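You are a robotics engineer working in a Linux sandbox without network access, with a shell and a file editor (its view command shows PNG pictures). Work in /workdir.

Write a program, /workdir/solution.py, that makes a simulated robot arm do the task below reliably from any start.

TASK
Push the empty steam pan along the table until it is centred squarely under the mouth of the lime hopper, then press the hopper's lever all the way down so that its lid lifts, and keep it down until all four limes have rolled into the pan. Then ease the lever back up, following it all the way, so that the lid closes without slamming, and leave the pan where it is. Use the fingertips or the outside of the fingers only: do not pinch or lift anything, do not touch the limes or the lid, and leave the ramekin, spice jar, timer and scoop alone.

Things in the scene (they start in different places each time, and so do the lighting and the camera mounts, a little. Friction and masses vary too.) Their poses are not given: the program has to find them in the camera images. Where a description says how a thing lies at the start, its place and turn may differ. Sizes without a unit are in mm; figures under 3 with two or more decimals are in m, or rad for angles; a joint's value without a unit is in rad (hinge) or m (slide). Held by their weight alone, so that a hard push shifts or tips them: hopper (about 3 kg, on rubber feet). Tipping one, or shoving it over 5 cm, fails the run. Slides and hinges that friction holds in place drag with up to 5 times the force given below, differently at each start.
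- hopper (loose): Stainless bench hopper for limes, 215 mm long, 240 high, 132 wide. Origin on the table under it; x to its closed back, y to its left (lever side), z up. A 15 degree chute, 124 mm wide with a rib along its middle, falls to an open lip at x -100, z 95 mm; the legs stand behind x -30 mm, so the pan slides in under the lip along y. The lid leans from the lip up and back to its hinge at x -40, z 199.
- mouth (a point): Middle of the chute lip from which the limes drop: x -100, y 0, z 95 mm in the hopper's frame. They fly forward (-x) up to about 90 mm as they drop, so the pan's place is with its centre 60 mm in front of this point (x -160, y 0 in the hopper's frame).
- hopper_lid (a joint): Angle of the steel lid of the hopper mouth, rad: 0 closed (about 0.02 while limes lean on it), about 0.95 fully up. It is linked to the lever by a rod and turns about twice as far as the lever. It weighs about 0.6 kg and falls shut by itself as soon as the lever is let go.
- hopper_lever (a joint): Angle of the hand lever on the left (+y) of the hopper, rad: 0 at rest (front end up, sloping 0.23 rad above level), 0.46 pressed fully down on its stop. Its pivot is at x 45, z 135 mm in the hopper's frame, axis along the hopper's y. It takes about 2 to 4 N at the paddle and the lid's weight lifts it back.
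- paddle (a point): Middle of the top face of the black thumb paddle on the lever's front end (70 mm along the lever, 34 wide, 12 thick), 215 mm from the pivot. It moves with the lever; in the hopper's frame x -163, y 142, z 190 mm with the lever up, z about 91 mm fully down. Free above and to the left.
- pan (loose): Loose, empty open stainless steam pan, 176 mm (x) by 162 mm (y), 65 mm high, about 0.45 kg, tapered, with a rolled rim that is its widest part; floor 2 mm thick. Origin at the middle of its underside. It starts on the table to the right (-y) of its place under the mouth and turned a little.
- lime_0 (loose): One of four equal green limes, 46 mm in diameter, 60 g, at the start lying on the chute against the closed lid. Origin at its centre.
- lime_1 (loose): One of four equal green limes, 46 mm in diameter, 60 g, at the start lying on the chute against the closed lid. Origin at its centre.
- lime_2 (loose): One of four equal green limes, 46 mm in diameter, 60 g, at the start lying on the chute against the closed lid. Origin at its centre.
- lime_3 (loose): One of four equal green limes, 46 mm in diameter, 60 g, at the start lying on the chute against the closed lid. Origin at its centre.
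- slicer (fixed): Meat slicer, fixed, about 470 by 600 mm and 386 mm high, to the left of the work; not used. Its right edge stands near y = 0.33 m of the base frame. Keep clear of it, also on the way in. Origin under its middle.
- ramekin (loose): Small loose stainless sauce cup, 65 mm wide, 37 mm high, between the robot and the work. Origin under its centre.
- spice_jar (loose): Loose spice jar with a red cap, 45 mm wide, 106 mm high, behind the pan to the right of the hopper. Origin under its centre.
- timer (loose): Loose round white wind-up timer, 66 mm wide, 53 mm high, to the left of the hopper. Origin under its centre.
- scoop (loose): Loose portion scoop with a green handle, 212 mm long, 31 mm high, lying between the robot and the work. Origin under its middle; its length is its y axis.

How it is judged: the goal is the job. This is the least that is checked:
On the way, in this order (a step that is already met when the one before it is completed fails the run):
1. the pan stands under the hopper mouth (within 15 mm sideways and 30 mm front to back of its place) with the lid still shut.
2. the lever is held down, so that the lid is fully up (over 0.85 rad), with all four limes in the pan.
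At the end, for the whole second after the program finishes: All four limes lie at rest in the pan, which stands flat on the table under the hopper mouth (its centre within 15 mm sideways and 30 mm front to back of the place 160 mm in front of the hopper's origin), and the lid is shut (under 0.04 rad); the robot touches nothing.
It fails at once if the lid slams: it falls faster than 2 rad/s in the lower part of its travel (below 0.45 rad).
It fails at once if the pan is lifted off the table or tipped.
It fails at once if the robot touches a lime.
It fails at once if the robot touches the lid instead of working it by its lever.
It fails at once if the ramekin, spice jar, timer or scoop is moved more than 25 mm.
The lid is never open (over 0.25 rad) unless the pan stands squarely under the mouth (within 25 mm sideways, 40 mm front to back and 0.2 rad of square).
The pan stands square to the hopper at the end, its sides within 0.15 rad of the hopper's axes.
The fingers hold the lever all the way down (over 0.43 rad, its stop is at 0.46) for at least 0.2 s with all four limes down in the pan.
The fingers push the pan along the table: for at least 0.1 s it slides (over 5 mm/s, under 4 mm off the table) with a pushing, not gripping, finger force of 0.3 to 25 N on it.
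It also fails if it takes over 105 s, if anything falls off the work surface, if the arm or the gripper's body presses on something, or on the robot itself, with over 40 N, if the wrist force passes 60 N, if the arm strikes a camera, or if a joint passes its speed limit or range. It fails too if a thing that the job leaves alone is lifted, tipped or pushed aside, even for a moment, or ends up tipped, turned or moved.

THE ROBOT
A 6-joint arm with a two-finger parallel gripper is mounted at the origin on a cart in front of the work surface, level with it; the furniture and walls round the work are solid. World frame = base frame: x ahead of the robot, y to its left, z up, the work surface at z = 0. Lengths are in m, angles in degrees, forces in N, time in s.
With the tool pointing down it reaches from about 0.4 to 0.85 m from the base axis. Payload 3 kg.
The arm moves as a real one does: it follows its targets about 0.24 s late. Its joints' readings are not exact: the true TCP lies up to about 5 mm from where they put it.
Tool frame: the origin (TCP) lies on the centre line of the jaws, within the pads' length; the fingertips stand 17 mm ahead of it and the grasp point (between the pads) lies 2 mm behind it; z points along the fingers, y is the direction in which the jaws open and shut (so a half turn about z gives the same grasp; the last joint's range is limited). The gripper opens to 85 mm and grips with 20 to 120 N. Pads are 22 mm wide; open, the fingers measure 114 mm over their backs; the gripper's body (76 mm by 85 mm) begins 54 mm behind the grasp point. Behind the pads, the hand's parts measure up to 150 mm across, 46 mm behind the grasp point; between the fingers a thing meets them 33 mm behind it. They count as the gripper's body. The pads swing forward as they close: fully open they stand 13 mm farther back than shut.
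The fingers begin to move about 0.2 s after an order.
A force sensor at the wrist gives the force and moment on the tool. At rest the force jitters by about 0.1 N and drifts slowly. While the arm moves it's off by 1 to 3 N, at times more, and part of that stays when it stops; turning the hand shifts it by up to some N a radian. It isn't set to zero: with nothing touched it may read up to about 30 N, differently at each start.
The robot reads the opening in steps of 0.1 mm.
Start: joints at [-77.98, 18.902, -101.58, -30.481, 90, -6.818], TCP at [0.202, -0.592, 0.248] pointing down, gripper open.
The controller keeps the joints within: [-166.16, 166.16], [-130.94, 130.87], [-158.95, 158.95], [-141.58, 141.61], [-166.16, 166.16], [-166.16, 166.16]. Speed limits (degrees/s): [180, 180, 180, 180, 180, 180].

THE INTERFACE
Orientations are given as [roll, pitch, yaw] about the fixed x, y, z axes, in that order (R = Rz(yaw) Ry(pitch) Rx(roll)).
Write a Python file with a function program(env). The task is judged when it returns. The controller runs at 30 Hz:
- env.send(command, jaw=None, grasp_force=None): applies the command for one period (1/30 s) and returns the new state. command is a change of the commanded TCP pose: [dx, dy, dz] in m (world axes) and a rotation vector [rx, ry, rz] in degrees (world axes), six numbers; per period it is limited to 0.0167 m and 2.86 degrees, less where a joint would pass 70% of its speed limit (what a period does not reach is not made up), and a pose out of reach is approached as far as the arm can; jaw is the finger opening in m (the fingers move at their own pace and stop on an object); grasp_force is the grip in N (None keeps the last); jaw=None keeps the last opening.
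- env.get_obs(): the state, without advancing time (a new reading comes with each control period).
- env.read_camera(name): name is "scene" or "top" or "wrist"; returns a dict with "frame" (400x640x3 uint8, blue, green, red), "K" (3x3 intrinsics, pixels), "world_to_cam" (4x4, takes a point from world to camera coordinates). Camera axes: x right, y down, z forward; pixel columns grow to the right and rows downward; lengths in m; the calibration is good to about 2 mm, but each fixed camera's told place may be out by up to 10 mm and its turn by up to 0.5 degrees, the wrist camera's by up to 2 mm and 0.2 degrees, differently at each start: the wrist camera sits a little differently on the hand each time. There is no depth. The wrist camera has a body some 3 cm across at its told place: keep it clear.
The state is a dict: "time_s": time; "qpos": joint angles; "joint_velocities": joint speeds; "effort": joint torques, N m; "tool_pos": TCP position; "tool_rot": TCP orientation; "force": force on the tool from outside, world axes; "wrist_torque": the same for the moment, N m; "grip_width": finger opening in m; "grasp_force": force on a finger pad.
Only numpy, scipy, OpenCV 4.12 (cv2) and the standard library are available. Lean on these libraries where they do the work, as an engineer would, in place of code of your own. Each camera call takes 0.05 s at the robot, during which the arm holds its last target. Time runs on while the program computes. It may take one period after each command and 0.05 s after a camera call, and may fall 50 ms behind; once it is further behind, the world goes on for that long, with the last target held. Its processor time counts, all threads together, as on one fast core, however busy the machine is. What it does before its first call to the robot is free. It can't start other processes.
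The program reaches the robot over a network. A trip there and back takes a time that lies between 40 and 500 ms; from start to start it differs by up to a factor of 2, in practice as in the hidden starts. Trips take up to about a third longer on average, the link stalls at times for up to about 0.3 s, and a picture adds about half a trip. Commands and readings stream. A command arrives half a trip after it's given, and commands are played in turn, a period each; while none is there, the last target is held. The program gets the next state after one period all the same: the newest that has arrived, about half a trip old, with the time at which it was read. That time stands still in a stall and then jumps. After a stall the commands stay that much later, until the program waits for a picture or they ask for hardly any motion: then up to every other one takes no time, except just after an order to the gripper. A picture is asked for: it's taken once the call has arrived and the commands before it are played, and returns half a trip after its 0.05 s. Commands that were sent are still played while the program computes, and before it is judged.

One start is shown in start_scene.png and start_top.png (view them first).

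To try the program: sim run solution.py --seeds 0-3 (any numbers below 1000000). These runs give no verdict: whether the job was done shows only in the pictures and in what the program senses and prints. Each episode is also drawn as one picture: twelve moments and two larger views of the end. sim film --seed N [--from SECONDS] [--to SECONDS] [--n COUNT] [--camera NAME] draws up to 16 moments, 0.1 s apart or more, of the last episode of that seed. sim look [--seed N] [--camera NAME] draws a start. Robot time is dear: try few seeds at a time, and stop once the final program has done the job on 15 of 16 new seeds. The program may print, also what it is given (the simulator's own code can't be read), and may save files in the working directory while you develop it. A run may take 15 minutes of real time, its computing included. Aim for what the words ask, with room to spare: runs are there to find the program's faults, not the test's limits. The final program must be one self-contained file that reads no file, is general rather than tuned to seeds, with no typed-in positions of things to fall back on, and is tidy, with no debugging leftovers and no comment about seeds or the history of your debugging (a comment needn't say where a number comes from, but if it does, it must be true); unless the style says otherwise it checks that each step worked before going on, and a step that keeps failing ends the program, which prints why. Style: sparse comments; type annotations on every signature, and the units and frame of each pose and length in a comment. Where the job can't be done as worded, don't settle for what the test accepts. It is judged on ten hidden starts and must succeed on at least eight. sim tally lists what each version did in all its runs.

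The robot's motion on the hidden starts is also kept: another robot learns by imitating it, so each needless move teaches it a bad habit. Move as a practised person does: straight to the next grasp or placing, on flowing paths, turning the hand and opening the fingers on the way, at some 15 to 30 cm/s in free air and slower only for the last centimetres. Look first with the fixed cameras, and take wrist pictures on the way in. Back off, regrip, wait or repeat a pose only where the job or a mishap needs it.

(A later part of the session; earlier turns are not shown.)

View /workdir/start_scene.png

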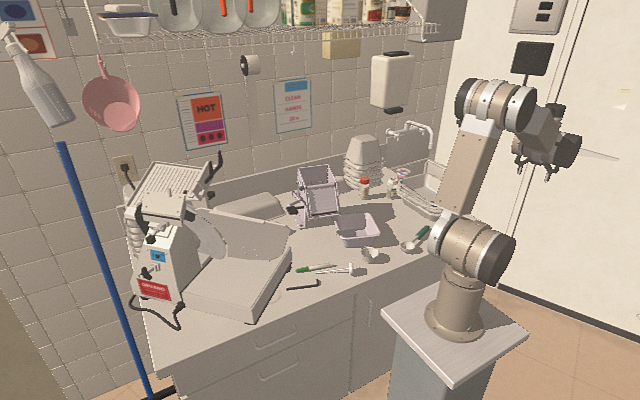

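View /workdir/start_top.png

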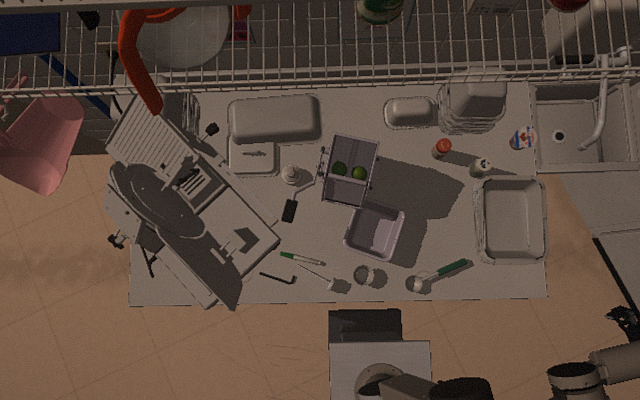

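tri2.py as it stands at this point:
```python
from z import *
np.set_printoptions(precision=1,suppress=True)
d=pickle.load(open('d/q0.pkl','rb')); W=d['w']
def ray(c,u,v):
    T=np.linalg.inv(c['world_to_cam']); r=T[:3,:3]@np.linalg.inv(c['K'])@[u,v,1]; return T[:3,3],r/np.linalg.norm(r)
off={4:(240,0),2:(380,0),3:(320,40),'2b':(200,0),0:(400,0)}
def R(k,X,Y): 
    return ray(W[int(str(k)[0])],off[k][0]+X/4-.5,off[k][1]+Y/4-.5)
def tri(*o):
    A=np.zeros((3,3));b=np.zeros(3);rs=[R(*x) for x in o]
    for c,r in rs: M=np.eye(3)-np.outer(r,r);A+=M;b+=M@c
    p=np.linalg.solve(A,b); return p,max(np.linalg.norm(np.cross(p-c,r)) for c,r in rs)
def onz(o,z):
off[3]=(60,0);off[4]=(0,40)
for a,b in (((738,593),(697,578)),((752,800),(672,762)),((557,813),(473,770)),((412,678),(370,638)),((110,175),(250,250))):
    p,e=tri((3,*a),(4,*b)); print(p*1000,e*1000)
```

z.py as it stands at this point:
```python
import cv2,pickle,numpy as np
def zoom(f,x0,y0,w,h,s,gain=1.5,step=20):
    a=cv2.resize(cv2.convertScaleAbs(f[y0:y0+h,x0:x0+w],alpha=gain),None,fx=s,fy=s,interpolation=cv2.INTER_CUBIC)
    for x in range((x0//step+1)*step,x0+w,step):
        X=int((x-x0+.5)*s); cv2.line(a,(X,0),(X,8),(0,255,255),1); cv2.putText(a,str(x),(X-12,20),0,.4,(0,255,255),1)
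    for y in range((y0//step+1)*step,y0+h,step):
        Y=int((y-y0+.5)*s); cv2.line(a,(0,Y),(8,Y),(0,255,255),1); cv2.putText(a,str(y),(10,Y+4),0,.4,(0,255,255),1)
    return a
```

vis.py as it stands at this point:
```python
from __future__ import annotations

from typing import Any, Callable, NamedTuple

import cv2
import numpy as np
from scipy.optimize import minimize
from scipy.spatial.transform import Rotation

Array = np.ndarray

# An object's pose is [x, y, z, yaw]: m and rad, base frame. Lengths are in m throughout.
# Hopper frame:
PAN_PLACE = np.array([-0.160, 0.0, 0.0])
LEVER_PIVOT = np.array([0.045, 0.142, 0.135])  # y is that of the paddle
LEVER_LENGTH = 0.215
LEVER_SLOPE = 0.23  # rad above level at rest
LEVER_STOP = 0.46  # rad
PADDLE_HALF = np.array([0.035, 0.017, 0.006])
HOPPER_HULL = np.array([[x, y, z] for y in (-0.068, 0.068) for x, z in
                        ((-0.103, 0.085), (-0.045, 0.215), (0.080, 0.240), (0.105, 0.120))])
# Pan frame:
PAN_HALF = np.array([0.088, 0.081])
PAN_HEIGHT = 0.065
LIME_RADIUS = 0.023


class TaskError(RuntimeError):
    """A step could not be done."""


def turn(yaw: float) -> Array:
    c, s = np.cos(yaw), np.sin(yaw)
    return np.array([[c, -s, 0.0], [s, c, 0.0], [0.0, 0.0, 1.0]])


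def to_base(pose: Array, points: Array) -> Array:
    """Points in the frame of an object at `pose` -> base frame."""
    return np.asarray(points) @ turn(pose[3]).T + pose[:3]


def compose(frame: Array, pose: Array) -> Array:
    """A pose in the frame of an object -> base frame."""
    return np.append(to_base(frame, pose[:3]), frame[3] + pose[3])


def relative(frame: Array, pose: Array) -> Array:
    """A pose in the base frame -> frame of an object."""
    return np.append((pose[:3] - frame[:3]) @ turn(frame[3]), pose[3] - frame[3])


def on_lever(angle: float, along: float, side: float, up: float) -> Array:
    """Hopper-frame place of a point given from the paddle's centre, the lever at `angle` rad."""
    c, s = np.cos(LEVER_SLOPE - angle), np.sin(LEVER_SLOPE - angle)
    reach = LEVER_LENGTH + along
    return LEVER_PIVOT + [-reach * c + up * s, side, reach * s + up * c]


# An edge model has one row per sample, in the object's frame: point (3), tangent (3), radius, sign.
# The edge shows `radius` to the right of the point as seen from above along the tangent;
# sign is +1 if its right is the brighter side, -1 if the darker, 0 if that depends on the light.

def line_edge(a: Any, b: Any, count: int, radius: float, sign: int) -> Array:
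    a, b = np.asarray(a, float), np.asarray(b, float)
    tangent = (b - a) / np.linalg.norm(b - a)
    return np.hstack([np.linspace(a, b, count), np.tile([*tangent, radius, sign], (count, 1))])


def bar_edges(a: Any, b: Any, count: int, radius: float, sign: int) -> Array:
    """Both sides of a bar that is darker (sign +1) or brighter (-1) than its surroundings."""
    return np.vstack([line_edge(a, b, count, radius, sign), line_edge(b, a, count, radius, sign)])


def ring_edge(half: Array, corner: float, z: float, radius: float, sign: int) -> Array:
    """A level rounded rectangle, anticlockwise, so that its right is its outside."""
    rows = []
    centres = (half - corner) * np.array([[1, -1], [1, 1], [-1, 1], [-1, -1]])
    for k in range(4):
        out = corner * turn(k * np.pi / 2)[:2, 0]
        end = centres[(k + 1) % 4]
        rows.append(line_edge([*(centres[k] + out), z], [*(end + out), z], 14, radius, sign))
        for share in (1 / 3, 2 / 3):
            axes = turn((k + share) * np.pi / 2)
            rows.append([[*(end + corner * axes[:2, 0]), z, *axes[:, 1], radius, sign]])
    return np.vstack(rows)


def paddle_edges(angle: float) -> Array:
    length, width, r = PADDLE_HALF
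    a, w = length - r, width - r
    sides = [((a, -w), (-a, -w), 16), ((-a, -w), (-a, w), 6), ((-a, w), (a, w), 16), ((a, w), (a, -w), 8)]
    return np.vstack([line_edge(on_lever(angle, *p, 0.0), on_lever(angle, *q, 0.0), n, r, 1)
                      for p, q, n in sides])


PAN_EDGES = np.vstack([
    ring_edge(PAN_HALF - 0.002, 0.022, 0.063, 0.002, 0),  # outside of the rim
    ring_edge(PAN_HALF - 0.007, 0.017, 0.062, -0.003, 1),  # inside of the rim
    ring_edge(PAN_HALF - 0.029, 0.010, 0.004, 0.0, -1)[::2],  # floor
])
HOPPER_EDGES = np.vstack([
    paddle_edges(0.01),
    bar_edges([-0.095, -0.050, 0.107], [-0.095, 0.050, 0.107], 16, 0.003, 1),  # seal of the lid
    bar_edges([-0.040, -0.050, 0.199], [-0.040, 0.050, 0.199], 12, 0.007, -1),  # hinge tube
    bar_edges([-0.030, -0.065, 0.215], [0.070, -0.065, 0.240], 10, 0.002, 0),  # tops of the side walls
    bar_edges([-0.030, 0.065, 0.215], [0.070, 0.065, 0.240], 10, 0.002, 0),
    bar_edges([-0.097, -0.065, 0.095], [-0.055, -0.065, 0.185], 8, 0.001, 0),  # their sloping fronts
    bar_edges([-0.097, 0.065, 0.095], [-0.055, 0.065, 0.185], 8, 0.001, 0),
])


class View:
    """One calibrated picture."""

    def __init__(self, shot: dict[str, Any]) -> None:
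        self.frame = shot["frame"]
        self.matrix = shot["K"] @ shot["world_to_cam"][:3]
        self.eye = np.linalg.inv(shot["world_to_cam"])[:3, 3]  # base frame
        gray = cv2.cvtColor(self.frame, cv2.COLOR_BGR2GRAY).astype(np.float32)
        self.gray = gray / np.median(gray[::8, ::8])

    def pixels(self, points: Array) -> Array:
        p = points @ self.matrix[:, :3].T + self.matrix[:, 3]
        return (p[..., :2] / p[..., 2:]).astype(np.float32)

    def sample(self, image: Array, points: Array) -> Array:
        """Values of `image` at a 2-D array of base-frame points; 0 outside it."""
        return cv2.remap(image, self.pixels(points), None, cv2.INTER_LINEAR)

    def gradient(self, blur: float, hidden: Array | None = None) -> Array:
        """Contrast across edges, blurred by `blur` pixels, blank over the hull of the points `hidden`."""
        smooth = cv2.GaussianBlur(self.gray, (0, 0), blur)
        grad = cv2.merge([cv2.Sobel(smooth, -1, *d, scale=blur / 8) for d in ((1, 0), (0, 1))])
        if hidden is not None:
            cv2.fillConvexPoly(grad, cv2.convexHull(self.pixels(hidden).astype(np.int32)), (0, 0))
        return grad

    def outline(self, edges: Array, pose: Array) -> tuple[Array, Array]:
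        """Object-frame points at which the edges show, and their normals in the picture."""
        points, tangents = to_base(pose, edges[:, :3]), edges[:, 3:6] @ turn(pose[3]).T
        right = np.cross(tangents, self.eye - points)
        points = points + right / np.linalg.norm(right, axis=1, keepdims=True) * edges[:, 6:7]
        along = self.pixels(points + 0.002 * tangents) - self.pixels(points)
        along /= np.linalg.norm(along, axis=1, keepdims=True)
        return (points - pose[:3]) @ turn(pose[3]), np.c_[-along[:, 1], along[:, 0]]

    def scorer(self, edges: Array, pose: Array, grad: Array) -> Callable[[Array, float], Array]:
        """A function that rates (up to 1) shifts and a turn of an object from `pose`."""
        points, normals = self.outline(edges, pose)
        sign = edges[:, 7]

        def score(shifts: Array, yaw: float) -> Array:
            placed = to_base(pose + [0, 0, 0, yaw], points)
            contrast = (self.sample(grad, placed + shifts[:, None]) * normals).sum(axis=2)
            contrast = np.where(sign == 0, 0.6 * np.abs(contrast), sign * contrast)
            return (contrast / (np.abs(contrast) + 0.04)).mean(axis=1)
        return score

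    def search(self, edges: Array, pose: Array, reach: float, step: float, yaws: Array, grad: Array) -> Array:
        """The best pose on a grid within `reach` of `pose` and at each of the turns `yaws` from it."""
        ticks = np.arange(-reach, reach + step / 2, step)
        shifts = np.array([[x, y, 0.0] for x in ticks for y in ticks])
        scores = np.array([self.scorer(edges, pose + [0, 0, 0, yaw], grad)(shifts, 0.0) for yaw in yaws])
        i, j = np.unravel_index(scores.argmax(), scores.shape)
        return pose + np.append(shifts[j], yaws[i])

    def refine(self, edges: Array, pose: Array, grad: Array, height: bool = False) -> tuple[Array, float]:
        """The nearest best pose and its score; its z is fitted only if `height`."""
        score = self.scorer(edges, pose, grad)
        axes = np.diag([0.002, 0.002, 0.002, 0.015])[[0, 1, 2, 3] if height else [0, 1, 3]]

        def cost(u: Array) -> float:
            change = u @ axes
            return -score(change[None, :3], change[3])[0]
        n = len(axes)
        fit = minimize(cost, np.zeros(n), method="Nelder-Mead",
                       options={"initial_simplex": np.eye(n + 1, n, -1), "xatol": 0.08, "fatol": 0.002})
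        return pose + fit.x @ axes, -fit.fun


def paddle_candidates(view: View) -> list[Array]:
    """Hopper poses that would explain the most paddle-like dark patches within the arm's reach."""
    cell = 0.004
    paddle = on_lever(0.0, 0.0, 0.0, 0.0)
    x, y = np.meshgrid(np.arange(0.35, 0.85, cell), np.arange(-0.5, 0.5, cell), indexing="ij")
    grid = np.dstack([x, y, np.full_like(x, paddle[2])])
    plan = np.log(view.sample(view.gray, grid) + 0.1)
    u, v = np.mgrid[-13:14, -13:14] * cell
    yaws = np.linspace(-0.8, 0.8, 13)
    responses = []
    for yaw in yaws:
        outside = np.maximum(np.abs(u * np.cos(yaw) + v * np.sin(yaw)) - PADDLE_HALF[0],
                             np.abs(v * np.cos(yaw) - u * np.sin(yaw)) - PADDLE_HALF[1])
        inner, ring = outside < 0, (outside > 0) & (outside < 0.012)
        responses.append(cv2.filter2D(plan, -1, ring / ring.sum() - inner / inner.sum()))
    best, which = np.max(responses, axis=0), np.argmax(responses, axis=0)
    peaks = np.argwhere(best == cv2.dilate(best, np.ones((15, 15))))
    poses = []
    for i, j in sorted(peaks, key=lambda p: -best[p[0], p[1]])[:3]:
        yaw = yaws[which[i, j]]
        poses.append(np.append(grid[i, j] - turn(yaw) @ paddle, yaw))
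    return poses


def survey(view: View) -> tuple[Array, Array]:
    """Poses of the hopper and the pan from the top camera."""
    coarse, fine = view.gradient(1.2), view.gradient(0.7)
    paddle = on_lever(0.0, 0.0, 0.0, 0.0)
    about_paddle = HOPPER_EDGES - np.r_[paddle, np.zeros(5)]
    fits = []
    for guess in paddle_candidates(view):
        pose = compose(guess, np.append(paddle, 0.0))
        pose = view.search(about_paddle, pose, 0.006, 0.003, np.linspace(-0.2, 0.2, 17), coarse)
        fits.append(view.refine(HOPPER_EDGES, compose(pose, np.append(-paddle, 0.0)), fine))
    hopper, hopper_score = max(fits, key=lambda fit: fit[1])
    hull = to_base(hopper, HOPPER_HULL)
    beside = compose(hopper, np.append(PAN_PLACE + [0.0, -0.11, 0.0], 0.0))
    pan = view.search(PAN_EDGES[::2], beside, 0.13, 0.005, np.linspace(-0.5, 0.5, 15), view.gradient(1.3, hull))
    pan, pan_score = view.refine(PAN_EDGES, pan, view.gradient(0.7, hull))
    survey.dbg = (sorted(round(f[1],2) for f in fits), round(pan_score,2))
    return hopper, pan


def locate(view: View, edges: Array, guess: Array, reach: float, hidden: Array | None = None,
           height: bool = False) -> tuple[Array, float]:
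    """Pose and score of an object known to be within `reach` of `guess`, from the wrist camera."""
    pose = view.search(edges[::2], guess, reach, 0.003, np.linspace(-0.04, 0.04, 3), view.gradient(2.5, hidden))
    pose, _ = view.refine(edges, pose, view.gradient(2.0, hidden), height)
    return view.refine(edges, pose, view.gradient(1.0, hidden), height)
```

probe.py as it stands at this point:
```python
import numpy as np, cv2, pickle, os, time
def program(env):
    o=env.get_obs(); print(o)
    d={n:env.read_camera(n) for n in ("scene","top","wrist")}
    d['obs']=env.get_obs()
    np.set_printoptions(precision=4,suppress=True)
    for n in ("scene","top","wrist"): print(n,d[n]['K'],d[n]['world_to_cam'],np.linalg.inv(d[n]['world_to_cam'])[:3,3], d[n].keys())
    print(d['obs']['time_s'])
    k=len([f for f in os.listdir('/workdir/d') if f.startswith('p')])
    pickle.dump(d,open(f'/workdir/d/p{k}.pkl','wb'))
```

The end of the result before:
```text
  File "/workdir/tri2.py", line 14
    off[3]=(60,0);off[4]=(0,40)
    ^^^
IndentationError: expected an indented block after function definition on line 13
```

```bash
cd /workdir; sed -i 13d tri2.py; python3 tri2.py
```

```text
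[541.1 308.8  68.9] 0.07365725999366703
[480.4 305.9  80.7] 0.16774527628914446
[477.7 363.3  85.6] 0.16989092360147154
[518.4 400.9  84.3] 0.42270261121751573
[650.6 462.8  78.1] 0.7269576772394276
```

```bash
cd /workdir; python3 - <<'E'
s=open('vis.py').read()
s=s.replace("""pose: Array, reach: float, step: float, yaws: Array, grad: Array) -> Array:
        \"\"\"The best pose on a grid within `reach` of `pose` and at each of the turns `yaws` from it.\"\"\"
        ticks = np.arange(-reach, reach + step / 2, step)
        shifts = np.array([[x, y, 0.0] for x in ticks for y in ticks])
""","""pose: Array, reach: tuple[float, float], step: float, yaws: Array,
               grad: Array) -> Array:
        \"\"\"The best pose on a grid within `reach` of `pose` along its x and y, turned by one of `yaws`.\"\"\"
        xs, ys = (np.arange(-r, r + step / 2, step) for r in reach)
        shifts = np.array([[x, y, 0.0] for x in xs for y in ys]) @ turn(pose[3]).T
""")
s=s.replace("pose, 0.006, 0.003,","pose, (0.006, 0.006), 0.003,").replace("beside, 0.13, 0.005, np.linspace(-0.5, 0.5, 15)","beside, (0.05, 0.10), 0.005, np.linspace(-0.4, 0.4, 11)").replace("guess, reach, 0.003","guess, (reach, reach), 0.003")
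open('vis.py','w').write(s)
E
cat > mot.py <<'E'


def count_limes(view: View, pan: Array) -> int:
    """How many limes lie on the floor of the pan."""
    hsv = cv2.cvtColor(view.frame, cv2.COLOR_BGR2HSV)
    green = cv2.inRange(hsv, (28, 110, 15), (80, 255, 255)).astype(np.float32) / 255
    cell = 0.002
    x, y = np.mgrid[-45:46, -45:46] * cell
    plan = view.sample(green, to_base(pan, np.dstack([x, y, np.full_like(x, LIME_RADIUS + 0.002)])))
    disc = (np.hypot(x, y) < LIME_RADIUS)[33:58, 33:58].astype(np.float32)
    cover = cv2.filter2D(plan, -1, disc / disc.sum())
    cover[(np.abs(x) > 0.052) | (np.abs(y) > 0.046)] = 0
    count = 0
    while cover.max() > 0.6:
        at = cover.argmax()
        cover[np.hypot(x - x.flat[at], y - y.flat[at]) < 0.036] = 0
        count += 1
    return count


# The hand always points down. Its pose is [x, y, z, yaw] of the TCP: m and rad, base frame.
PERIOD = 1 / 30  # s
ACCELERATION = 0.6  # m/s^2
TURN_RADIUS = 0.19  # m of path that a turn of 1 rad counts as
FREE_SPEED = 0.26  # m/s
PAD_HALF_WIDTH = 0.011
TIP_SHUT = 0.017  # fingertips below the TCP
PUSH_HEIGHT = 0.052  # TCP above the table: the open pads meet the rim with their sides
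PUSH_OPENING = 0.078
PUSH_GAP = 0.014  # between pads and rim on the way down and up


def bezier(*controls: Array) -> Array:
    points = np.array(controls, float)[:, None] + np.zeros((60, 1))
    share = np.linspace(0, 1, 60)[:, None]
    while len(points) > 1:
        points = points[:-1] * (1 - share) + points[1:] * share
    return points[0]


def timed(legs: list[tuple[Array, float]], end_speed: float) -> Array:
    """One hand pose per period along consecutive legs, each a path and its top speed in m/s."""
    path = np.vstack([legs[0][0][:1]] + [points[1:] for points, _ in legs])
    speed = np.concatenate([[0.0]] + [np.full(len(points) - 1, top) for points, top in legs])
    speed[-1] = end_speed
    steps = np.diff(path, axis=0)
    length = np.maximum(np.linalg.norm(steps[:, :3], axis=1), TURN_RADIUS * np.abs(steps[:, 3])) + 1e-9
    for i in range(len(length)):
        speed[i + 1] = min(speed[i + 1], np.sqrt(speed[i] ** 2 + 2 * ACCELERATION * length[i]))
    for i in reversed(range(len(length))):
        speed[i] = min(speed[i], np.sqrt(speed[i + 1] ** 2 + 2 * ACCELERATION * length[i]))
    times = np.append(0.0, np.cumsum(2 * length / (speed[:-1] + speed[1:])))
    ticks = np.linspace(0, times[-1], int(np.ceil(times[-1] / PERIOD)) + 1)[1:]
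    return np.column_stack([np.interp(ticks, times, column) for column in path.T])


class Arm:
    """The robot, with the hand pose last commanded."""

    def __init__(self, env: Any) -> None:
        self.env = env
        self.state = env.get_obs()
        self.rotation = Rotation.from_euler("xyz", self.state["tool_rot"], degrees=True)
        self.pose = np.append(self.state["tool_pos"], np.radians(self.state["tool_rot"][2]))

    def step(self, pose: Array, jaw: float | None = None) -> None:
        rotation = Rotation.from_euler("xyz", [np.pi, 0.0, pose[3]])
        spin = (rotation * self.rotation.inv()).as_rotvec(degrees=True)
        self.state = self.env.send(np.append(pose[:3] - self.pose[:3], spin), jaw=jaw, grasp_force=20.0)
        self.pose, self.rotation = pose.copy(), rotation

    def follow(self, legs: list[tuple[Array, float]], jaw: float | None = None, end_speed: float = 0.0) -> None:
        unloaded = self.state["force"]
        for pose in timed(legs, end_speed):
            self.step(pose, jaw)
            if np.linalg.norm(self.state["force"] - unloaded) > 20.0:
                raise TaskError("the hand ran into something")

    def hold(self, seconds: float) -> None:
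        for _ in range(round(seconds / PERIOD)):
            self.step(self.pose)

    def look(self, camera: str) -> View:
        return View(self.env.read_camera(camera))


def behind(pan: Array, gap: float, height: float) -> Array:
    """Hand pose with the pads `gap` off the pan's right rim and the TCP at `height`; camera over the pan."""
    return compose(pan, np.array([0.0, -PAN_HALF[1] - PAD_HALF_WIDTH - gap, height, np.pi / 2]))


def on_paddle(hopper: Array, angle: float, gap: float = 0.0) -> Array:
    """Hand pose with the shut fingertips `gap` above the paddle's middle, the lever at `angle` rad."""
    edge = PAD_HALF_WIDTH * abs(np.tan(LEVER_SLOPE - angle))
    top = on_lever(angle, 0.0, 0.0, PADDLE_HALF[2])
    return compose(hopper, np.append(top + [0.0, 0.0, TIP_SHUT + edge + gap], 0.0))


def lever_arc(hopper: Array, start: float, end: float) -> Array:
    return np.array([on_paddle(hopper, angle) for angle in np.linspace(start, end, 40)])


def raised(pose: Array, height: float) -> Array:
    return pose + [0.0, 0.0, height, 0.0]


def place_pan(arm: Arm, hopper: Array, pan: Array) -> tuple[Array, Array]:
    """Push the pan under the mouth and end above the paddle. Returns hopper and pan as seen from there."""
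    above = behind(pan, PUSH_GAP, 0.19)
    arm.follow([(bezier(arm.pose, raised(above, 0.07), above), FREE_SPEED)], jaw=PUSH_OPENING)
    seen, score = locate(arm.look("wrist"), PAN_EDGES, pan, 0.027, to_base(hopper, HOPPER_HULL), height=True)
    print('pan',(seen-pan)*1000,score,relative(hopper,pan))
    hopper = hopper + np.append(seen[:3] - pan[:3], 0.0)
    pan = seen

    place = compose(hopper, np.append(PAN_PLACE, 0.0))
    share = np.linspace(0, 1, 60)
    route = pan + share[:, None] * (place - pan)
    route[:, 3] = pan[3] + np.sin(np.minimum(share / 0.8, 1) * np.pi / 2) * (place[3] - pan[3])
    push = np.array([behind(pose, 0.0, PUSH_HEIGHT) for pose in route])
    down = behind(pan, PUSH_GAP, PUSH_HEIGHT)
    arm.follow([(bezier(arm.pose, raised(down, 0.07), raised(down, 0.02)), 0.18),
                (bezier(raised(down, 0.02), down, down, push[0]), 0.05),
                (push, 0.09)])
    arm.hold(0.2)

    clear = behind(place, PUSH_GAP, PUSH_HEIGHT)
    over = on_paddle(hopper, 0.0, 0.04) + np.append(turn(hopper[3]) @ [-0.015, 0.0, 0.0], 0.0)
    arm.follow([(bezier(arm.pose, clear, clear, raised(clear, 0.03)), 0.10)] +
               [(bezier(raised(clear, 0.03), raised(clear, 0.16), raised(0.3 * clear + 0.7 * over, 0.09), over), FREE_SPEED)], jaw=0.0)
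    view = arm.look("wrist")
    h0=hopper
    hopper, score = locate(view, HOPPER_EDGES, hopper, 0.009, height=True)
    pan, pan_score = locate(view, PAN_EDGES, compose(hopper, np.append(PAN_PLACE, 0.0)), 0.027, to_base(hopper, HOPPER_HULL))
    print('hop',hopper,(hopper-h0)*1000,score,'pan',relative(hopper,pan)*1000,pan_score)
    return hopper, pan


def press_lever(arm: Arm, hopper: Array) -> None:
    touch = on_paddle(hopper, 0.0)
    arm.follow([(bezier(arm.pose, raised(touch, 0.025), raised(touch, 0.008)), 0.12),
                (bezier(raised(touch, 0.008), touch), 0.05),
                (lever_arc(hopper, 0.0, LEVER_STOP - 0.035), 0.08)], end_speed=0.01)
    bottom = on_paddle(hopper, LEVER_STOP)
    print('bottom',bottom,arm.state['time_s'])
    forces=[]
    while arm.pose[2] > bottom[2] - 0.008:
        arm.step(raised(arm.pose, -0.01 * PERIOD))
        forces.append(arm.state['force'][2])
        if len(forces)>12 and forces[-1]>np.median(forces[:-3])+4: break


def program(env: Any) -> None:
    arm = Arm(env)
    hopper, pan = survey(arm.look("top"))
    print(survey.dbg)
    hopper, pan = place_pan(arm, hopper, pan)
    press_lever(arm, hopper)
    for _ in range(5):
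        print(count_limes(arm.look("wrist"), pan))
        arm.hold(0.2)
    arc = lever_arc(hopper, LEVER_STOP-0.03, 0.0)
    arm.follow([(np.vstack([arm.pose,arc]), 0.07), (bezier(arc[-1], raised(arc[-1], 0.045)), 0.15)])
    for _ in range(3):
        print(count_limes(arm.look("wrist"), pan))
        arm.hold(0.4)
E
cat > hook.py <<'E'

import pickle as _pk, os as _os, hashlib as _h
_program=program
class _Env:
    def __init__(s,e): s.e=e; s.log=[]; s.shots=[]; s.p=e.get_obs()['tool_pos'].copy(); s.t=0
    def get_obs(s): return s.e.get_obs()
    def send(s,c,**k):
        o=s.e.send(c,**k); s.p=s.p+c[:3]; s.log.append((s.p,o)); s.t=o['time_s']; return o
    def read_camera(s,n):
        c=s.e.read_camera(n); s.shots.append(dict(c,name=n,t=s.t,i=len(s.log))); return c
def program(env):
    np.set_printoptions(precision=3,suppress=True)
    e=_Env(env)
    try: _program(e)
    finally:
        n='r%03d'%len([f for f in _os.listdir('/workdir/d') if f.startswith('r')])
        _pk.dump(dict(log=e.log,shots=e.shots),open(f'/workdir/d/{n}.pkl','wb')); print('saved',n)
E
cat vis.py mot.py hook.py > dev.py; sim run dev.py --seeds 0
```

```text
seed 0: ran (19.14 s, 0.07 s of it while the program computed)
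  peaks (forces smoothed over 0.04 s; joint_speed as a share of its limit): {'wrist_N': 4.78, 'joint_speed': 0.54}
  printed:
    ([np.float64(0.25), np.float64(0.34), np.float64(0.67)], np.float64(0.55))
    pan [-5.21  -2.914 -1.393  4.97 ] 0.3960024200744817 [-0.154 -0.099  0.     0.078]
    hop [ 0.706  0.064  0.002 -0.298] [-1.384 -0.285  3.849  6.026] 0.49758266916400373 pan [-156.694    0.705    0.     -13.7  ] 0.3272733872901127
    bottom [ 0.589  0.249  0.114 -0.298] 10.2917
    4
    4
    4
    4
    4
    4
    4
    4
    saved r000
seed 0 drawn, picture: /workdir/pics/film_5_0.png
1 run
```

View /workdir/pics/film_5_0.png

```bash
cd /workdir; python3 -c "
from z import *
np.set_printoptions(precision=1,suppress=True)
d=pickle.load(open('d/r000.pkl','rb')); L=d['log']; S=d['shots']
print([(s['t'],s['i']) for s in S])
for i,(p,o) in enumerate(L):
    if i>S[1]['i'] and (i%3==0 or S[3]['i']-45<i<S[3]['i']+8): print(i,round(o['time_s'],2),p*1000,o['tool_pos']*1000,o['force'],round(o['grip_width'],3))
f=[s['frame'] for s in S[1:]]
cv2.imwrite('v.png',np.vstack([np.hstack(f[:3]),np.hstack(f[3:6]),np.hstack(f[7:10])]))
"
```

View /workdir/v.png

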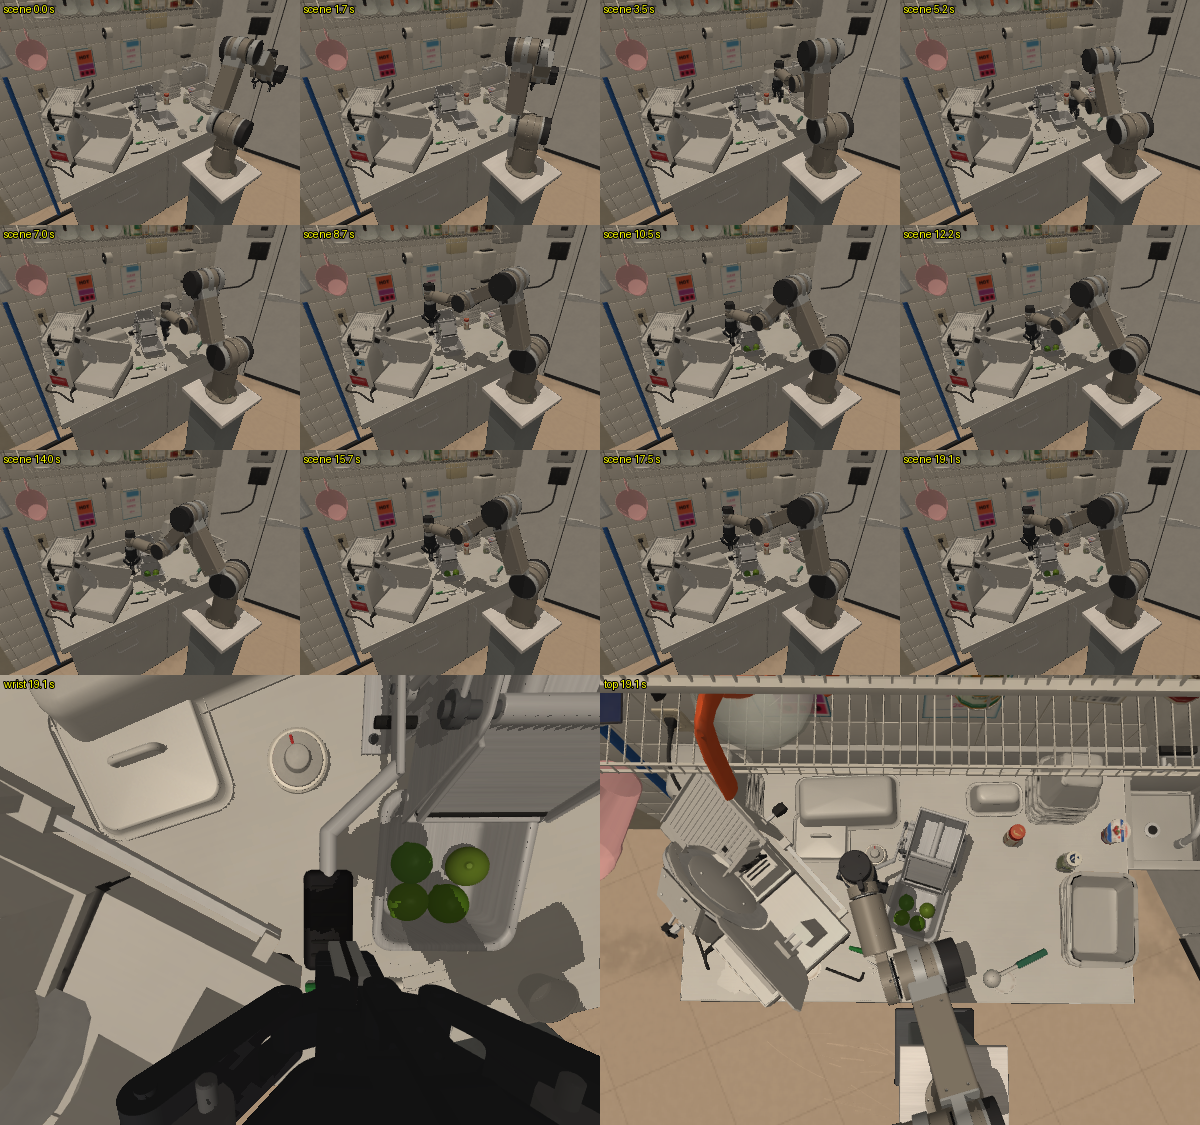

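```text
[(0, 0), (3.0083, 84), (8.3, 237), (11.7917, 336), (12.2417, 342), (12.625, 348), (13.0083, 354), (13.4, 360), (15.9917, 432), (16.5833, 444), (17.1667, 456)]
87 3.33 [512.6 -84.2 184.7] [510.8 -86.5 193.6] [ -0.   -0.8 -12.2] 0.078
90 3.43 [511.9 -84.7 173.9] [511.9 -85.4 191.8] [ -0.6  -0.5 -11.4] 0.078
93 3.53 [510.9 -85.3 157.4] [513.5 -85.3 190.3] [ -0.2  -0.1 -12.2] 0.078
96 3.63 [510.  -85.9 139.5] [515.4 -85.9 186.6] [ -0.6  -1.1 -12.1] 0.078
99 3.73 [509.3 -86.4 121.6] [514.9 -85.7 175.9] [ -0.2  -0.7 -11.3] 0.078
102 3.83 [508.7 -86.7 103.7] [514.6 -85.6 161.9] [  0.7  -1.  -10.8] 0.078
105 3.93 [508.3 -87.   86.5] [514.2 -85.5 145.8] [ -1.1   0.2 -12.5] 0.078
108 4.03 [508.2 -87.   74.5] [513.8 -85.4 128.7] [ -1.   -0.1 -10.8] 0.078
111 4.12 [508.2 -87.   68.1] [513.4 -85.3 112.8] [  0.   -2.3 -12.2] 0.078
114 4.23 [508.2 -87.   63.1] [512.9 -85.1  95.8] [ -0.1  -1.8 -11.4] 0.078
117 4.33 [508.3 -86.7  58.1] [512.5 -85.   84.7] [ -0.9  -0.5 -12.1] 0.078
120 4.43 [508.6 -85.5  53.4] [512.2 -84.9  75.2] [ -0.6  -0.4 -11.8] 0.078
123 4.53 [509.5 -81.4  50.9] [511.2 -84.6  67.9] [  0.2   0.  -12.1] 0.078
126 4.63 [510.6 -76.6  50.6] [510.3 -84.4  61.6] [  0.1  -0.5 -12. ] 0.078
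129 4.73 [511.5 -71.3  50.6] [509.9 -84.3  56.8] [  0.1  -0.9 -11.3] 0.078
132 4.83 [512.2 -62.8  50.6] [509.6 -84.   53.9] [ -0.3  -1.1 -12.1] 0.078
135 4.93 [513.1 -53.9  50.6] [510.  -80.2  52.3] [  0.3  -0.1 -11.6] 0.078
138 5.03 [514.  -45.   50.6] [511.  -73.5  51.7] [  0.1  -1.2 -12.2] 0.078
141 5.13 [515.1 -36.1  50.6] [512.2 -65.4  51.5] [ -1.8  -2.6 -12.7] 0.078
144 5.23 [516.3 -27.2  50.6] [513.3 -56.6  51.5] [ -0.2  -3.  -10.5] 0.078
147 5.33 [517.7 -18.4  50.6] [514.2 -47.6  51.4] [ -0.5  -2.2 -10.8] 0.078
150 5.43 [519.3  -9.5  50.6] [514.9 -38.5  51.2] [ -0.7  -2.4 -10.2] 0.078
153 5.53 [521.1  -0.8  50.6] [515.3 -29.5  50.9] [-0.3 -2.5 -9.5] 0.078
156 5.63 [523.2   7.9  50.6] [515.6 -20.4  50.5] [ -3.1  -1.4 -10.9] 0.078
159 5.73 [525.3  16.6  50.6] [518.  -11.7  51. ] [  0.4  -2.2 -11. ] 0.078
162 5.83 [526.9  23.1  50.6] [520.2  -3.1  51. ] [ -0.3  -2.  -12.9] 0.078
165 5.93 [527.2  24.6  50.6] [522.5   5.6  51. ] [  0.4  -1.1 -12. ] 0.078
168 6.03 [527.2  24.6  50.6] [524.5  13.5  51.1] [ -0.5  -0.9 -12.5] 0.078
171 6.13 [527.1  24.1  50.6] [525.9  18.9  51.1] [ -1.1  -1.1 -12.9] 0.078
174 6.23 [525.7  19.6  50.7] [526.6  21.9  51.2] [ -0.9  -1.6 -12.7] 0.078
177 6.33 [523.4  12.5  55.5] [526.9  23.1  51.2] [ -0.6  -1.1 -12.7] 0.078
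180 6.43 [523.1  11.4  65.4] [526.9  23.1  51.2] [ -0.6  -1.  -11.6] 0.073
183 6.53 [523.   11.2  75.3] [527.   21.7  51.6] [ -1.2  -0.8 -12.5] 0.059
186 6.63 [523.1  11.4  86. ] [525.9  17.9  56.5] [ -0.7  -0.4 -12.2] 0.044
189 6.73 [523.4  12.8 101.5] [524.8  14.9  64.5] [ -0.7  -0.9 -11.8] 0.029
192 6.83 [524.5  17.5 122.6] [524.5  13.2  74.1] [  0.2  -1.  -11.6] 0.013
195 6.93 [526.8  27.  146.2] [523.5  13.1  85. ] [ -0.4  -0.2 -11.1] 0.0
198 7.03 [529.9  40.4 168.1] [521.2  13.3  98.1] [ -0.2  -1.6 -12.3] 0.0
201 7.13 [533.8  56.8 187.6] [522.6  15.9 116.6] [ -1.6  -0.1 -10.2] 0.0
204 7.23 [538.3  75.7 204.7] [525.2  23.8 137.1] [ -1.    1.6 -12.3] 0.0
207 7.33 [543.1  96.3 219.4] [528.6  35.6 157.5] [ -0.2  -0.8 -11.7] 0.0
210 7.43 [548.1 117.2 231.2] [532.5  50.5 176.6] [ -1.8   1.8 -11.5] 0.0
213 7.53 [553.  138.2 240.4] [536.8  68.  193.8] [ -1.1   2.  -11.8] 0.0
216 7.62 [558.  159.2 247.5] [541.1  85.5 207.7] [ -2.5   1.7 -13.1] 0.0
219 7.73 [562.9 180.1 252.3] [546.4 107.1 221.4] [ -2.5   3.8 -11.1] 0.0
222 7.83 [567.9 201.1 255. ] [551.3 127.6 233.4] [ -1.1   4.  -11.8] 0.0
225 7.93 [572.6 220.8 255.1] [556.7 148.3 244.4] [-2.1  6.4 -9.6] 0.0
228 8.03 [576.2 236.1 253.2] [561.6 169.1 250.4] [ -1.6   3.  -12.3] 0.0
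231 8.13 [578.6 246.4 250.5] [566.4 189.5 253.8] [ -2.1   4.  -11.5] 0.0
234 8.23 [579.7 251.2 248.8] [570.8 208.  254.9] [ -1.2   5.4 -10.2] 0.0
237 8.53 [580.5 253.1 247.8] [578.  241.  251.4] [ -0.6   6.9 -12.2] 0.0
240 8.62 [583.6 251.7 244.5] [578.9 245.1 250.6] [ -0.3   4.5 -12.3] 0.0
243 8.72 [588.9 249.2 235.9] [579.7 248.2 249.7] [  0.3   6.  -11. ] 0.0
246 8.82 [591.7 247.9 225.2] [580.5 249.7 247.2] [ -0.4   6.4 -12.2] 0.0
249 8.93 [592.  247.8 218.6] [582.4 250.3 241.9] [ -1.    5.6 -10.9] 0.0
252 9.03 [592.  247.8 213.7] [586.2 251.4 235.9] [ -0.6   5.4 -10.9] 0.0
255 9.12 [591.1 248.  207.8] [589.9 252.5 230.8] [ -0.1   5.7 -11.1] 0.0
258 9.22 [589.5 248.5 200.1] [591.7 252.  224.7] [ -0.7   5.7 -12.2] 0.0
261 9.32 [588.2 248.9 192.4] [591.6 250.6 217.4] [  0.3   6.  -11.5] 0.0
264 9.42 [587.1 249.3 184.6] [591.  249.8 210.8] [ -0.4   5.8 -11. ] 0.0
267 9.53 [586.3 249.5 176.8] [590.1 249.2 202.8] [ -0.5   6.5 -10.7] -0.0
270 9.62 [585.7 249.7 168.9] [589.  249.  195.3] [ 0.5  6.8 -9.8] -0.0
273 9.72 [585.3 249.8 161.1] [588.2 248.7 189.2] [ -1.    6.6 -10.9] -0.0
276 9.82 [585.2 249.8 153.2] [587.5 248.6 182.7] [-0.4  7.2 -9.8] -0.0
279 9.93 [585.4 249.8 145.4] [587.  248.4 175.5] [ -1.3   7.5 -10. ] -0.0
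282 10.03 [586.  249.6 137.5] [586.6 248.3 167.9] [ -1.8   8.5 -11.1] -0.0
285 10.12 [586.8 249.4 129.7] [586.3 248.2 160.2] [-1.5  8.2 -9.9] -0.0
288 10.22 [587.8 249.1 122.9] [586.4 248.1 152.4] [-3.5  8.8 -8.8] -0.0
291 10.32 [588.1 249.  120.5] [586.7 248.  144.6] [-1.4  6.2 -9. ] -0.0
292 10.36 [588.1 249.  120.2] [586.8 248.  142. ] [-1.1  5.  -9.2] -0.0
293 10.39 [588.1 249.  119.9] [587.  248.  139.4] [-0.8  5.9 -9.5] -0.0
294 10.43 [588.1 249.  119.5] [587.1 248.1 136.9] [-0.3  5.6 -8.9] -0.0
295 10.46 [588.1 249.  119.2] [587.3 248.1 134.4] [-0.6  5.1 -9.8] 0.0
296 10.49 [588.1 249.  118.9] [587.4 248.2 132.1] [-0.5  4.6 -9.2] 0.0
297 10.53 [588.1 249.  118.5] [587.6 248.2 130. ] [-1.2  4.9 -8.7] 0.0
298 10.56 [588.1 249.  118.2] [587.7 248.2 128.1] [-1.   4.5 -9.1] 0.0
299 10.59 [588.1 249.  117.9] [587.8 248.2 126.5] [-1.2  4.3 -8.8] 0.0
300 10.62 [588.1 249.  117.5] [587.8 248.3 125.2] [-1.2  3.5 -8.8] 0.0
301 10.66 [588.1 249.  117.2] [587.9 248.3 124.1] [-1.1  3.  -8.7] 0.0
302 10.69 [588.1 249.  116.9] [588.  248.3 123.2] [-1.2  3.4 -8.4] 0.0
303 10.72 [588.1 249.  116.5] [588.1 248.2 122.4] [-1.6  3.4 -8.6] 0.0
304 10.76 [588.1 249.  116.2] [588.2 248.2 121.7] [-2.2  3.4 -8.3] 0.0
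305 10.79 [588.1 249.  115.9] [588.2 248.2 121.1] [-2.4  3.3 -8.6] 0.0
306 10.82 [588.1 249.  115.5] [588.3 248.1 120.6] [-1.6  3.2 -8.7] 0.0
307 10.86 [588.1 249.  115.2] [588.4 248.1 120.2] [-1.8  3.4 -8.6] 0.0
308 10.89 [588.1 249.  114.9] [588.4 248.1 119.7] [-1.8  3.5 -8.5] 0.0
309 10.93 [588.1 249.  114.5] [588.4 248.1 119.2] [-1.9  3.6 -9. ] 0.0
310 10.95 [588.1 249.  114.2] [588.3 248.1 118.9] [-1.7  3.7 -8.9] 0.0
311 10.98 [588.1 249.  113.9] [588.4 248.1 118.5] [-1.7  3.7 -8.9] 0.0
312 11.03 [588.1 249.  113.5] [588.4 248.1 118.1] [-1.8  3.5 -8.7] 0.0
313 11.06 [588.1 249.  113.2] [588.4 248.1 117.7] [-1.7  3.7 -8.9] 0.0
314 11.09 [588.1 249.  112.9] [588.4 248.1 117.3] [-2.   3.4 -9. ] 0.0
315 11.12 [588.1 249.  112.5] [588.4 248.1 117. ] [-2.3  3.5 -9. ] 0.0
316 11.16 [588.1 249.  112.2] [588.4 248.2 116.6] [-2.5  3.9 -9.2] 0.0
317 11.19 [588.1 249.  111.9] [588.4 248.2 116.3] [-2.5  3.9 -9.2] 0.0
318 11.22 [588.1 249.  111.5] [588.4 248.2 116. ] [-2.2  3.8 -9. ] 0.0
319 11.26 [588.1 249.  111.2] [588.4 248.2 115.6] [-2.5  3.3 -8.9] 0.0
320 11.29 [588.1 249.  110.9] [588.4 248.2 115.3] [-2.6  3.5 -9.1] 0.0
321 11.32 [588.1 249.  110.5] [588.4 248.2 115. ] [-2.7  3.4 -9.1] 0.0
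322 11.36 [588.1 249.  110.2] [588.4 248.2 114.6] [-2.6  3.6 -9.1] 0.0
323 11.39 [588.1 249.  109.9] [588.4 248.2 114.3] [-2.5  3.7 -9. ] 0.0
324 11.43 [588.1 249.  109.5] [588.4 248.2 113.9] [-2.3  3.4 -9.5] 0.0
325 11.45 [588.1 249.  109.2] [588.4 248.2 113.7] [-2.4  3.7 -9.4] 0.0
326 11.49 [588.1 249.  108.9] [588.4 248.2 113.3] [-2.5  4.  -9.6] 0.0
327 11.53 [588.1 249.  108.5] [588.4 248.2 112.9] [-2.4  3.8 -9.3] 0.0
328 11.56 [588.1 249.  108.2] [588.4 248.2 112.6] [-2.5  3.9 -8.8] 0.0
329 11.59 [588.1 249.  107.9] [588.4 248.1 112.3] [-2.4  4.1 -8.8] 0.0
330 11.62 [588.1 249.  107.5] [588.4 248.2 111.9] [-2.5  3.8 -8.5] 0.0
331 11.66 [588.1 249.  107.2] [588.4 248.2 111.6] [-2.3  3.7 -8.5] 0.0
332 11.69 [588.1 249.  106.9] [588.4 248.2 111.2] [-2.5  3.6 -8.5] 0.0
333 11.72 [588.1 249.  106.5] [588.3 248.3 110.9] [-1.5  2.6 -8.4] 0.0
334 11.76 [588.1 249.  106.2] [588.3 248.5 110.6] [-2.   2.7 -8.5] 0.0
335 11.79 [588.1 249.  105.9] [588.2 248.6 110.2] [-2.7  3.1 -9. ] 0.0
336 12.07 [588.1 249.  105.9] [588.1 248.8 107.5] [-2.4  2.9 -9.2] 0.0
337 12.11 [588.1 249.  105.9] [588.  248.8 107.2] [-2.5  3.  -9. ] 0.0
338 12.14 [588.1 249.  105.9] [588.  248.8 107. ] [-2.4  3.1 -9.1] 0.0
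339 12.18 [588.1 249.  105.9] [588.1 248.8 106.9] [-2.5  2.9 -9.1] 0.0
340 12.21 [588.1 249.  105.9] [588.1 248.8 106.8] [-2.7  2.9 -8.8] 0.0
341 12.24 [588.1 249.  105.9] [588.1 248.8 106.7] [-2.5  3.1 -9.1] 0.0
342 12.46 [588.1 249.  105.9] [588.1 248.9 106.5] [-2.8  3.1 -9. ] 0.0
343 12.49 [588.1 249.  105.9] [588.1 248.9 106.5] [-2.7  3.2 -8.7] 0.0
345 12.56 [588.1 249.  105.9] [588.1 248.9 106.4] [-2.7  3.1 -8.9] 0.0
348 12.84 [588.1 249.  105.9] [588.1 248.8 106.4] [-2.6  3.  -8.8] 0.0
351 12.94 [588.1 249.  105.9] [588.1 248.9 106.4] [-2.6  3.1 -8.9] 0.0
354 13.23 [588.1 249.  105.9] [588.  249.1 106.4] [-1.6  3.3 -9.2] 0.0
357 13.33 [588.1 249.  105.9] [588.  249.2 106.4] [-2.6  3.2 -9. ] 0.0
360 13.62 [588.1 249.  105.9] [588.  249.2 106.4] [-2.7  3.1 -9.1] 0.0
363 13.72 [588.1 249.  105.9] [588.  249.2 106.4] [-2.9  3.  -9.1] 0.0
366 13.82 [588.1 249.  107. ] [588.  249.2 106.4] [-2.6  3.1 -9. ] 0.0
369 13.93 [588.1 249.  110.5] [588.  249.2 106.4] [-2.6  3.  -8.9] 0.0
372 14.03 [588.2 248.9 114. ] [588.  249.2 106.4] [-2.6  3.1 -9.1] 0.0
375 14.12 [588.2 248.9 117.4] [588.  249.2 106.4] [-2.7  3.1 -9.1] 0.0
378 14.22 [587.9 249.  122. ] [587.4 249.  107.3] [-0.8  6.4 -9.6] 0.0
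381 14.32 [586.9 249.3 128.8] [586.4 249.3 110.3] [-1.3  7.4 -9.5] 0.0
384 14.43 [586.1 249.6 135.8] [585.8 249.1 114.3] [-0.1  8.4 -9.8] -0.0
387 14.53 [585.6 249.7 142.7] [585.5 249.  119.8] [-1.7  8.8 -9.2] -0.0
390 14.62 [585.3 249.8 149.6] [586.  249.1 127.1] [-0.4  4.2 -9.6] -0.0
393 14.72 [585.2 249.8 156.6] [585.9 249.  134.1] [-0.7  4.6 -9.4] -0.0
396 14.82 [585.4 249.8 163.5] [585.9 249.  141.2] [-1.   5.6 -9.4] -0.0
399 14.93 [585.8 249.7 170.5] [585.8 249.  148.3] [  0.2   4.9 -10.5] -0.0
402 15.03 [586.3 249.5 177.4] [585.8 249.  155.3] [ -0.1   5.2 -10.4] -0.0
405 15.12 [587.1 249.3 184.3] [585.9 249.  162.3] [ -0.3   5.5 -10. ] 0.0
408 15.22 [588.  249.  191.2] [586.1 249.1 169.2] [  0.4   4.8 -10.2] 0.0
411 15.32 [589.1 248.6 198.1] [586.6 248.9 176.1] [ -0.2   4.3 -11.2] 0.0
414 15.43 [590.5 248.2 204.9] [587.3 248.9 183.1] [  1.4   5.1 -10.4] 0.0
417 15.53 [592.  247.8 211.7] [588.  249.1 190. ] [  0.5   4.9 -11.1] 0.0
420 15.62 [592.  247.8 221.4] [588.8 249.4 196.8] [  1.7   5.5 -10.9] 0.0
423 15.72 [592.  247.8 235.9] [589.7 249.6 203.6] [  1.6   5.4 -10.8] 0.0
426 15.82 [592.  247.8 248.7] [590.3 249.8 211.3] [ -0.   6. -12.] 0.0
429 15.93 [592.  247.8 255.5] [590.8 250.  221.6] [  0.6   6.4 -13.2] 0.0
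432 16.22 [592.  247.8 256.9] [591.2 250.1 250.4] [ -0.1   5.5 -11.5] 0.0
435 16.32 [592.  247.8 256.9] [591.3 249.6 254.1] [ -0.3   5.9 -11.4] 0.0
438 16.4 [592.  247.8 256.9] [591.5 248.9 255.6] [ -1.1   5.5 -11.4] 0.0
441 16.52 [592.  247.8 256.9] [591.8 248.2 256.7] [ -0.3   6.3 -11.6] 0.0
444 16.8 [592.  247.8 256.9] [592.1 247.4 257.3] [ -0.2   6.1 -11.8] 0.0
447 16.9 [592.  247.8 256.9] [592.1 247.4 257.4] [ -0.1   6.2 -11.8] 0.0
450 17.0 [592.  247.8 256.9] [592.1 247.4 257.4] [ -0.2   6.  -11.9] 0.0
453 17.1 [592.  247.8 256.9] [592.1 247.4 257.4] [ -0.1   6.2 -11.8] 0.0
456 17.38 [592.  247.8 256.9] [592.1 247.4 257.5] [ -0.2   6.  -11.9] 0.0
459 17.48 [592.  247.8 256.9] [592.1 247.4 257.4] [ -0.3   6.1 -12. ] 0.0
462 17.58 [592.  247.8 256.9] [592.1 247.4 257.4] [ -0.3   6.1 -11.8] 0.0
465 17.68 [592.  247.8 256.9] [592.1 247.4 257.4] [ -0.4   6.1 -11.9] 0.0
```

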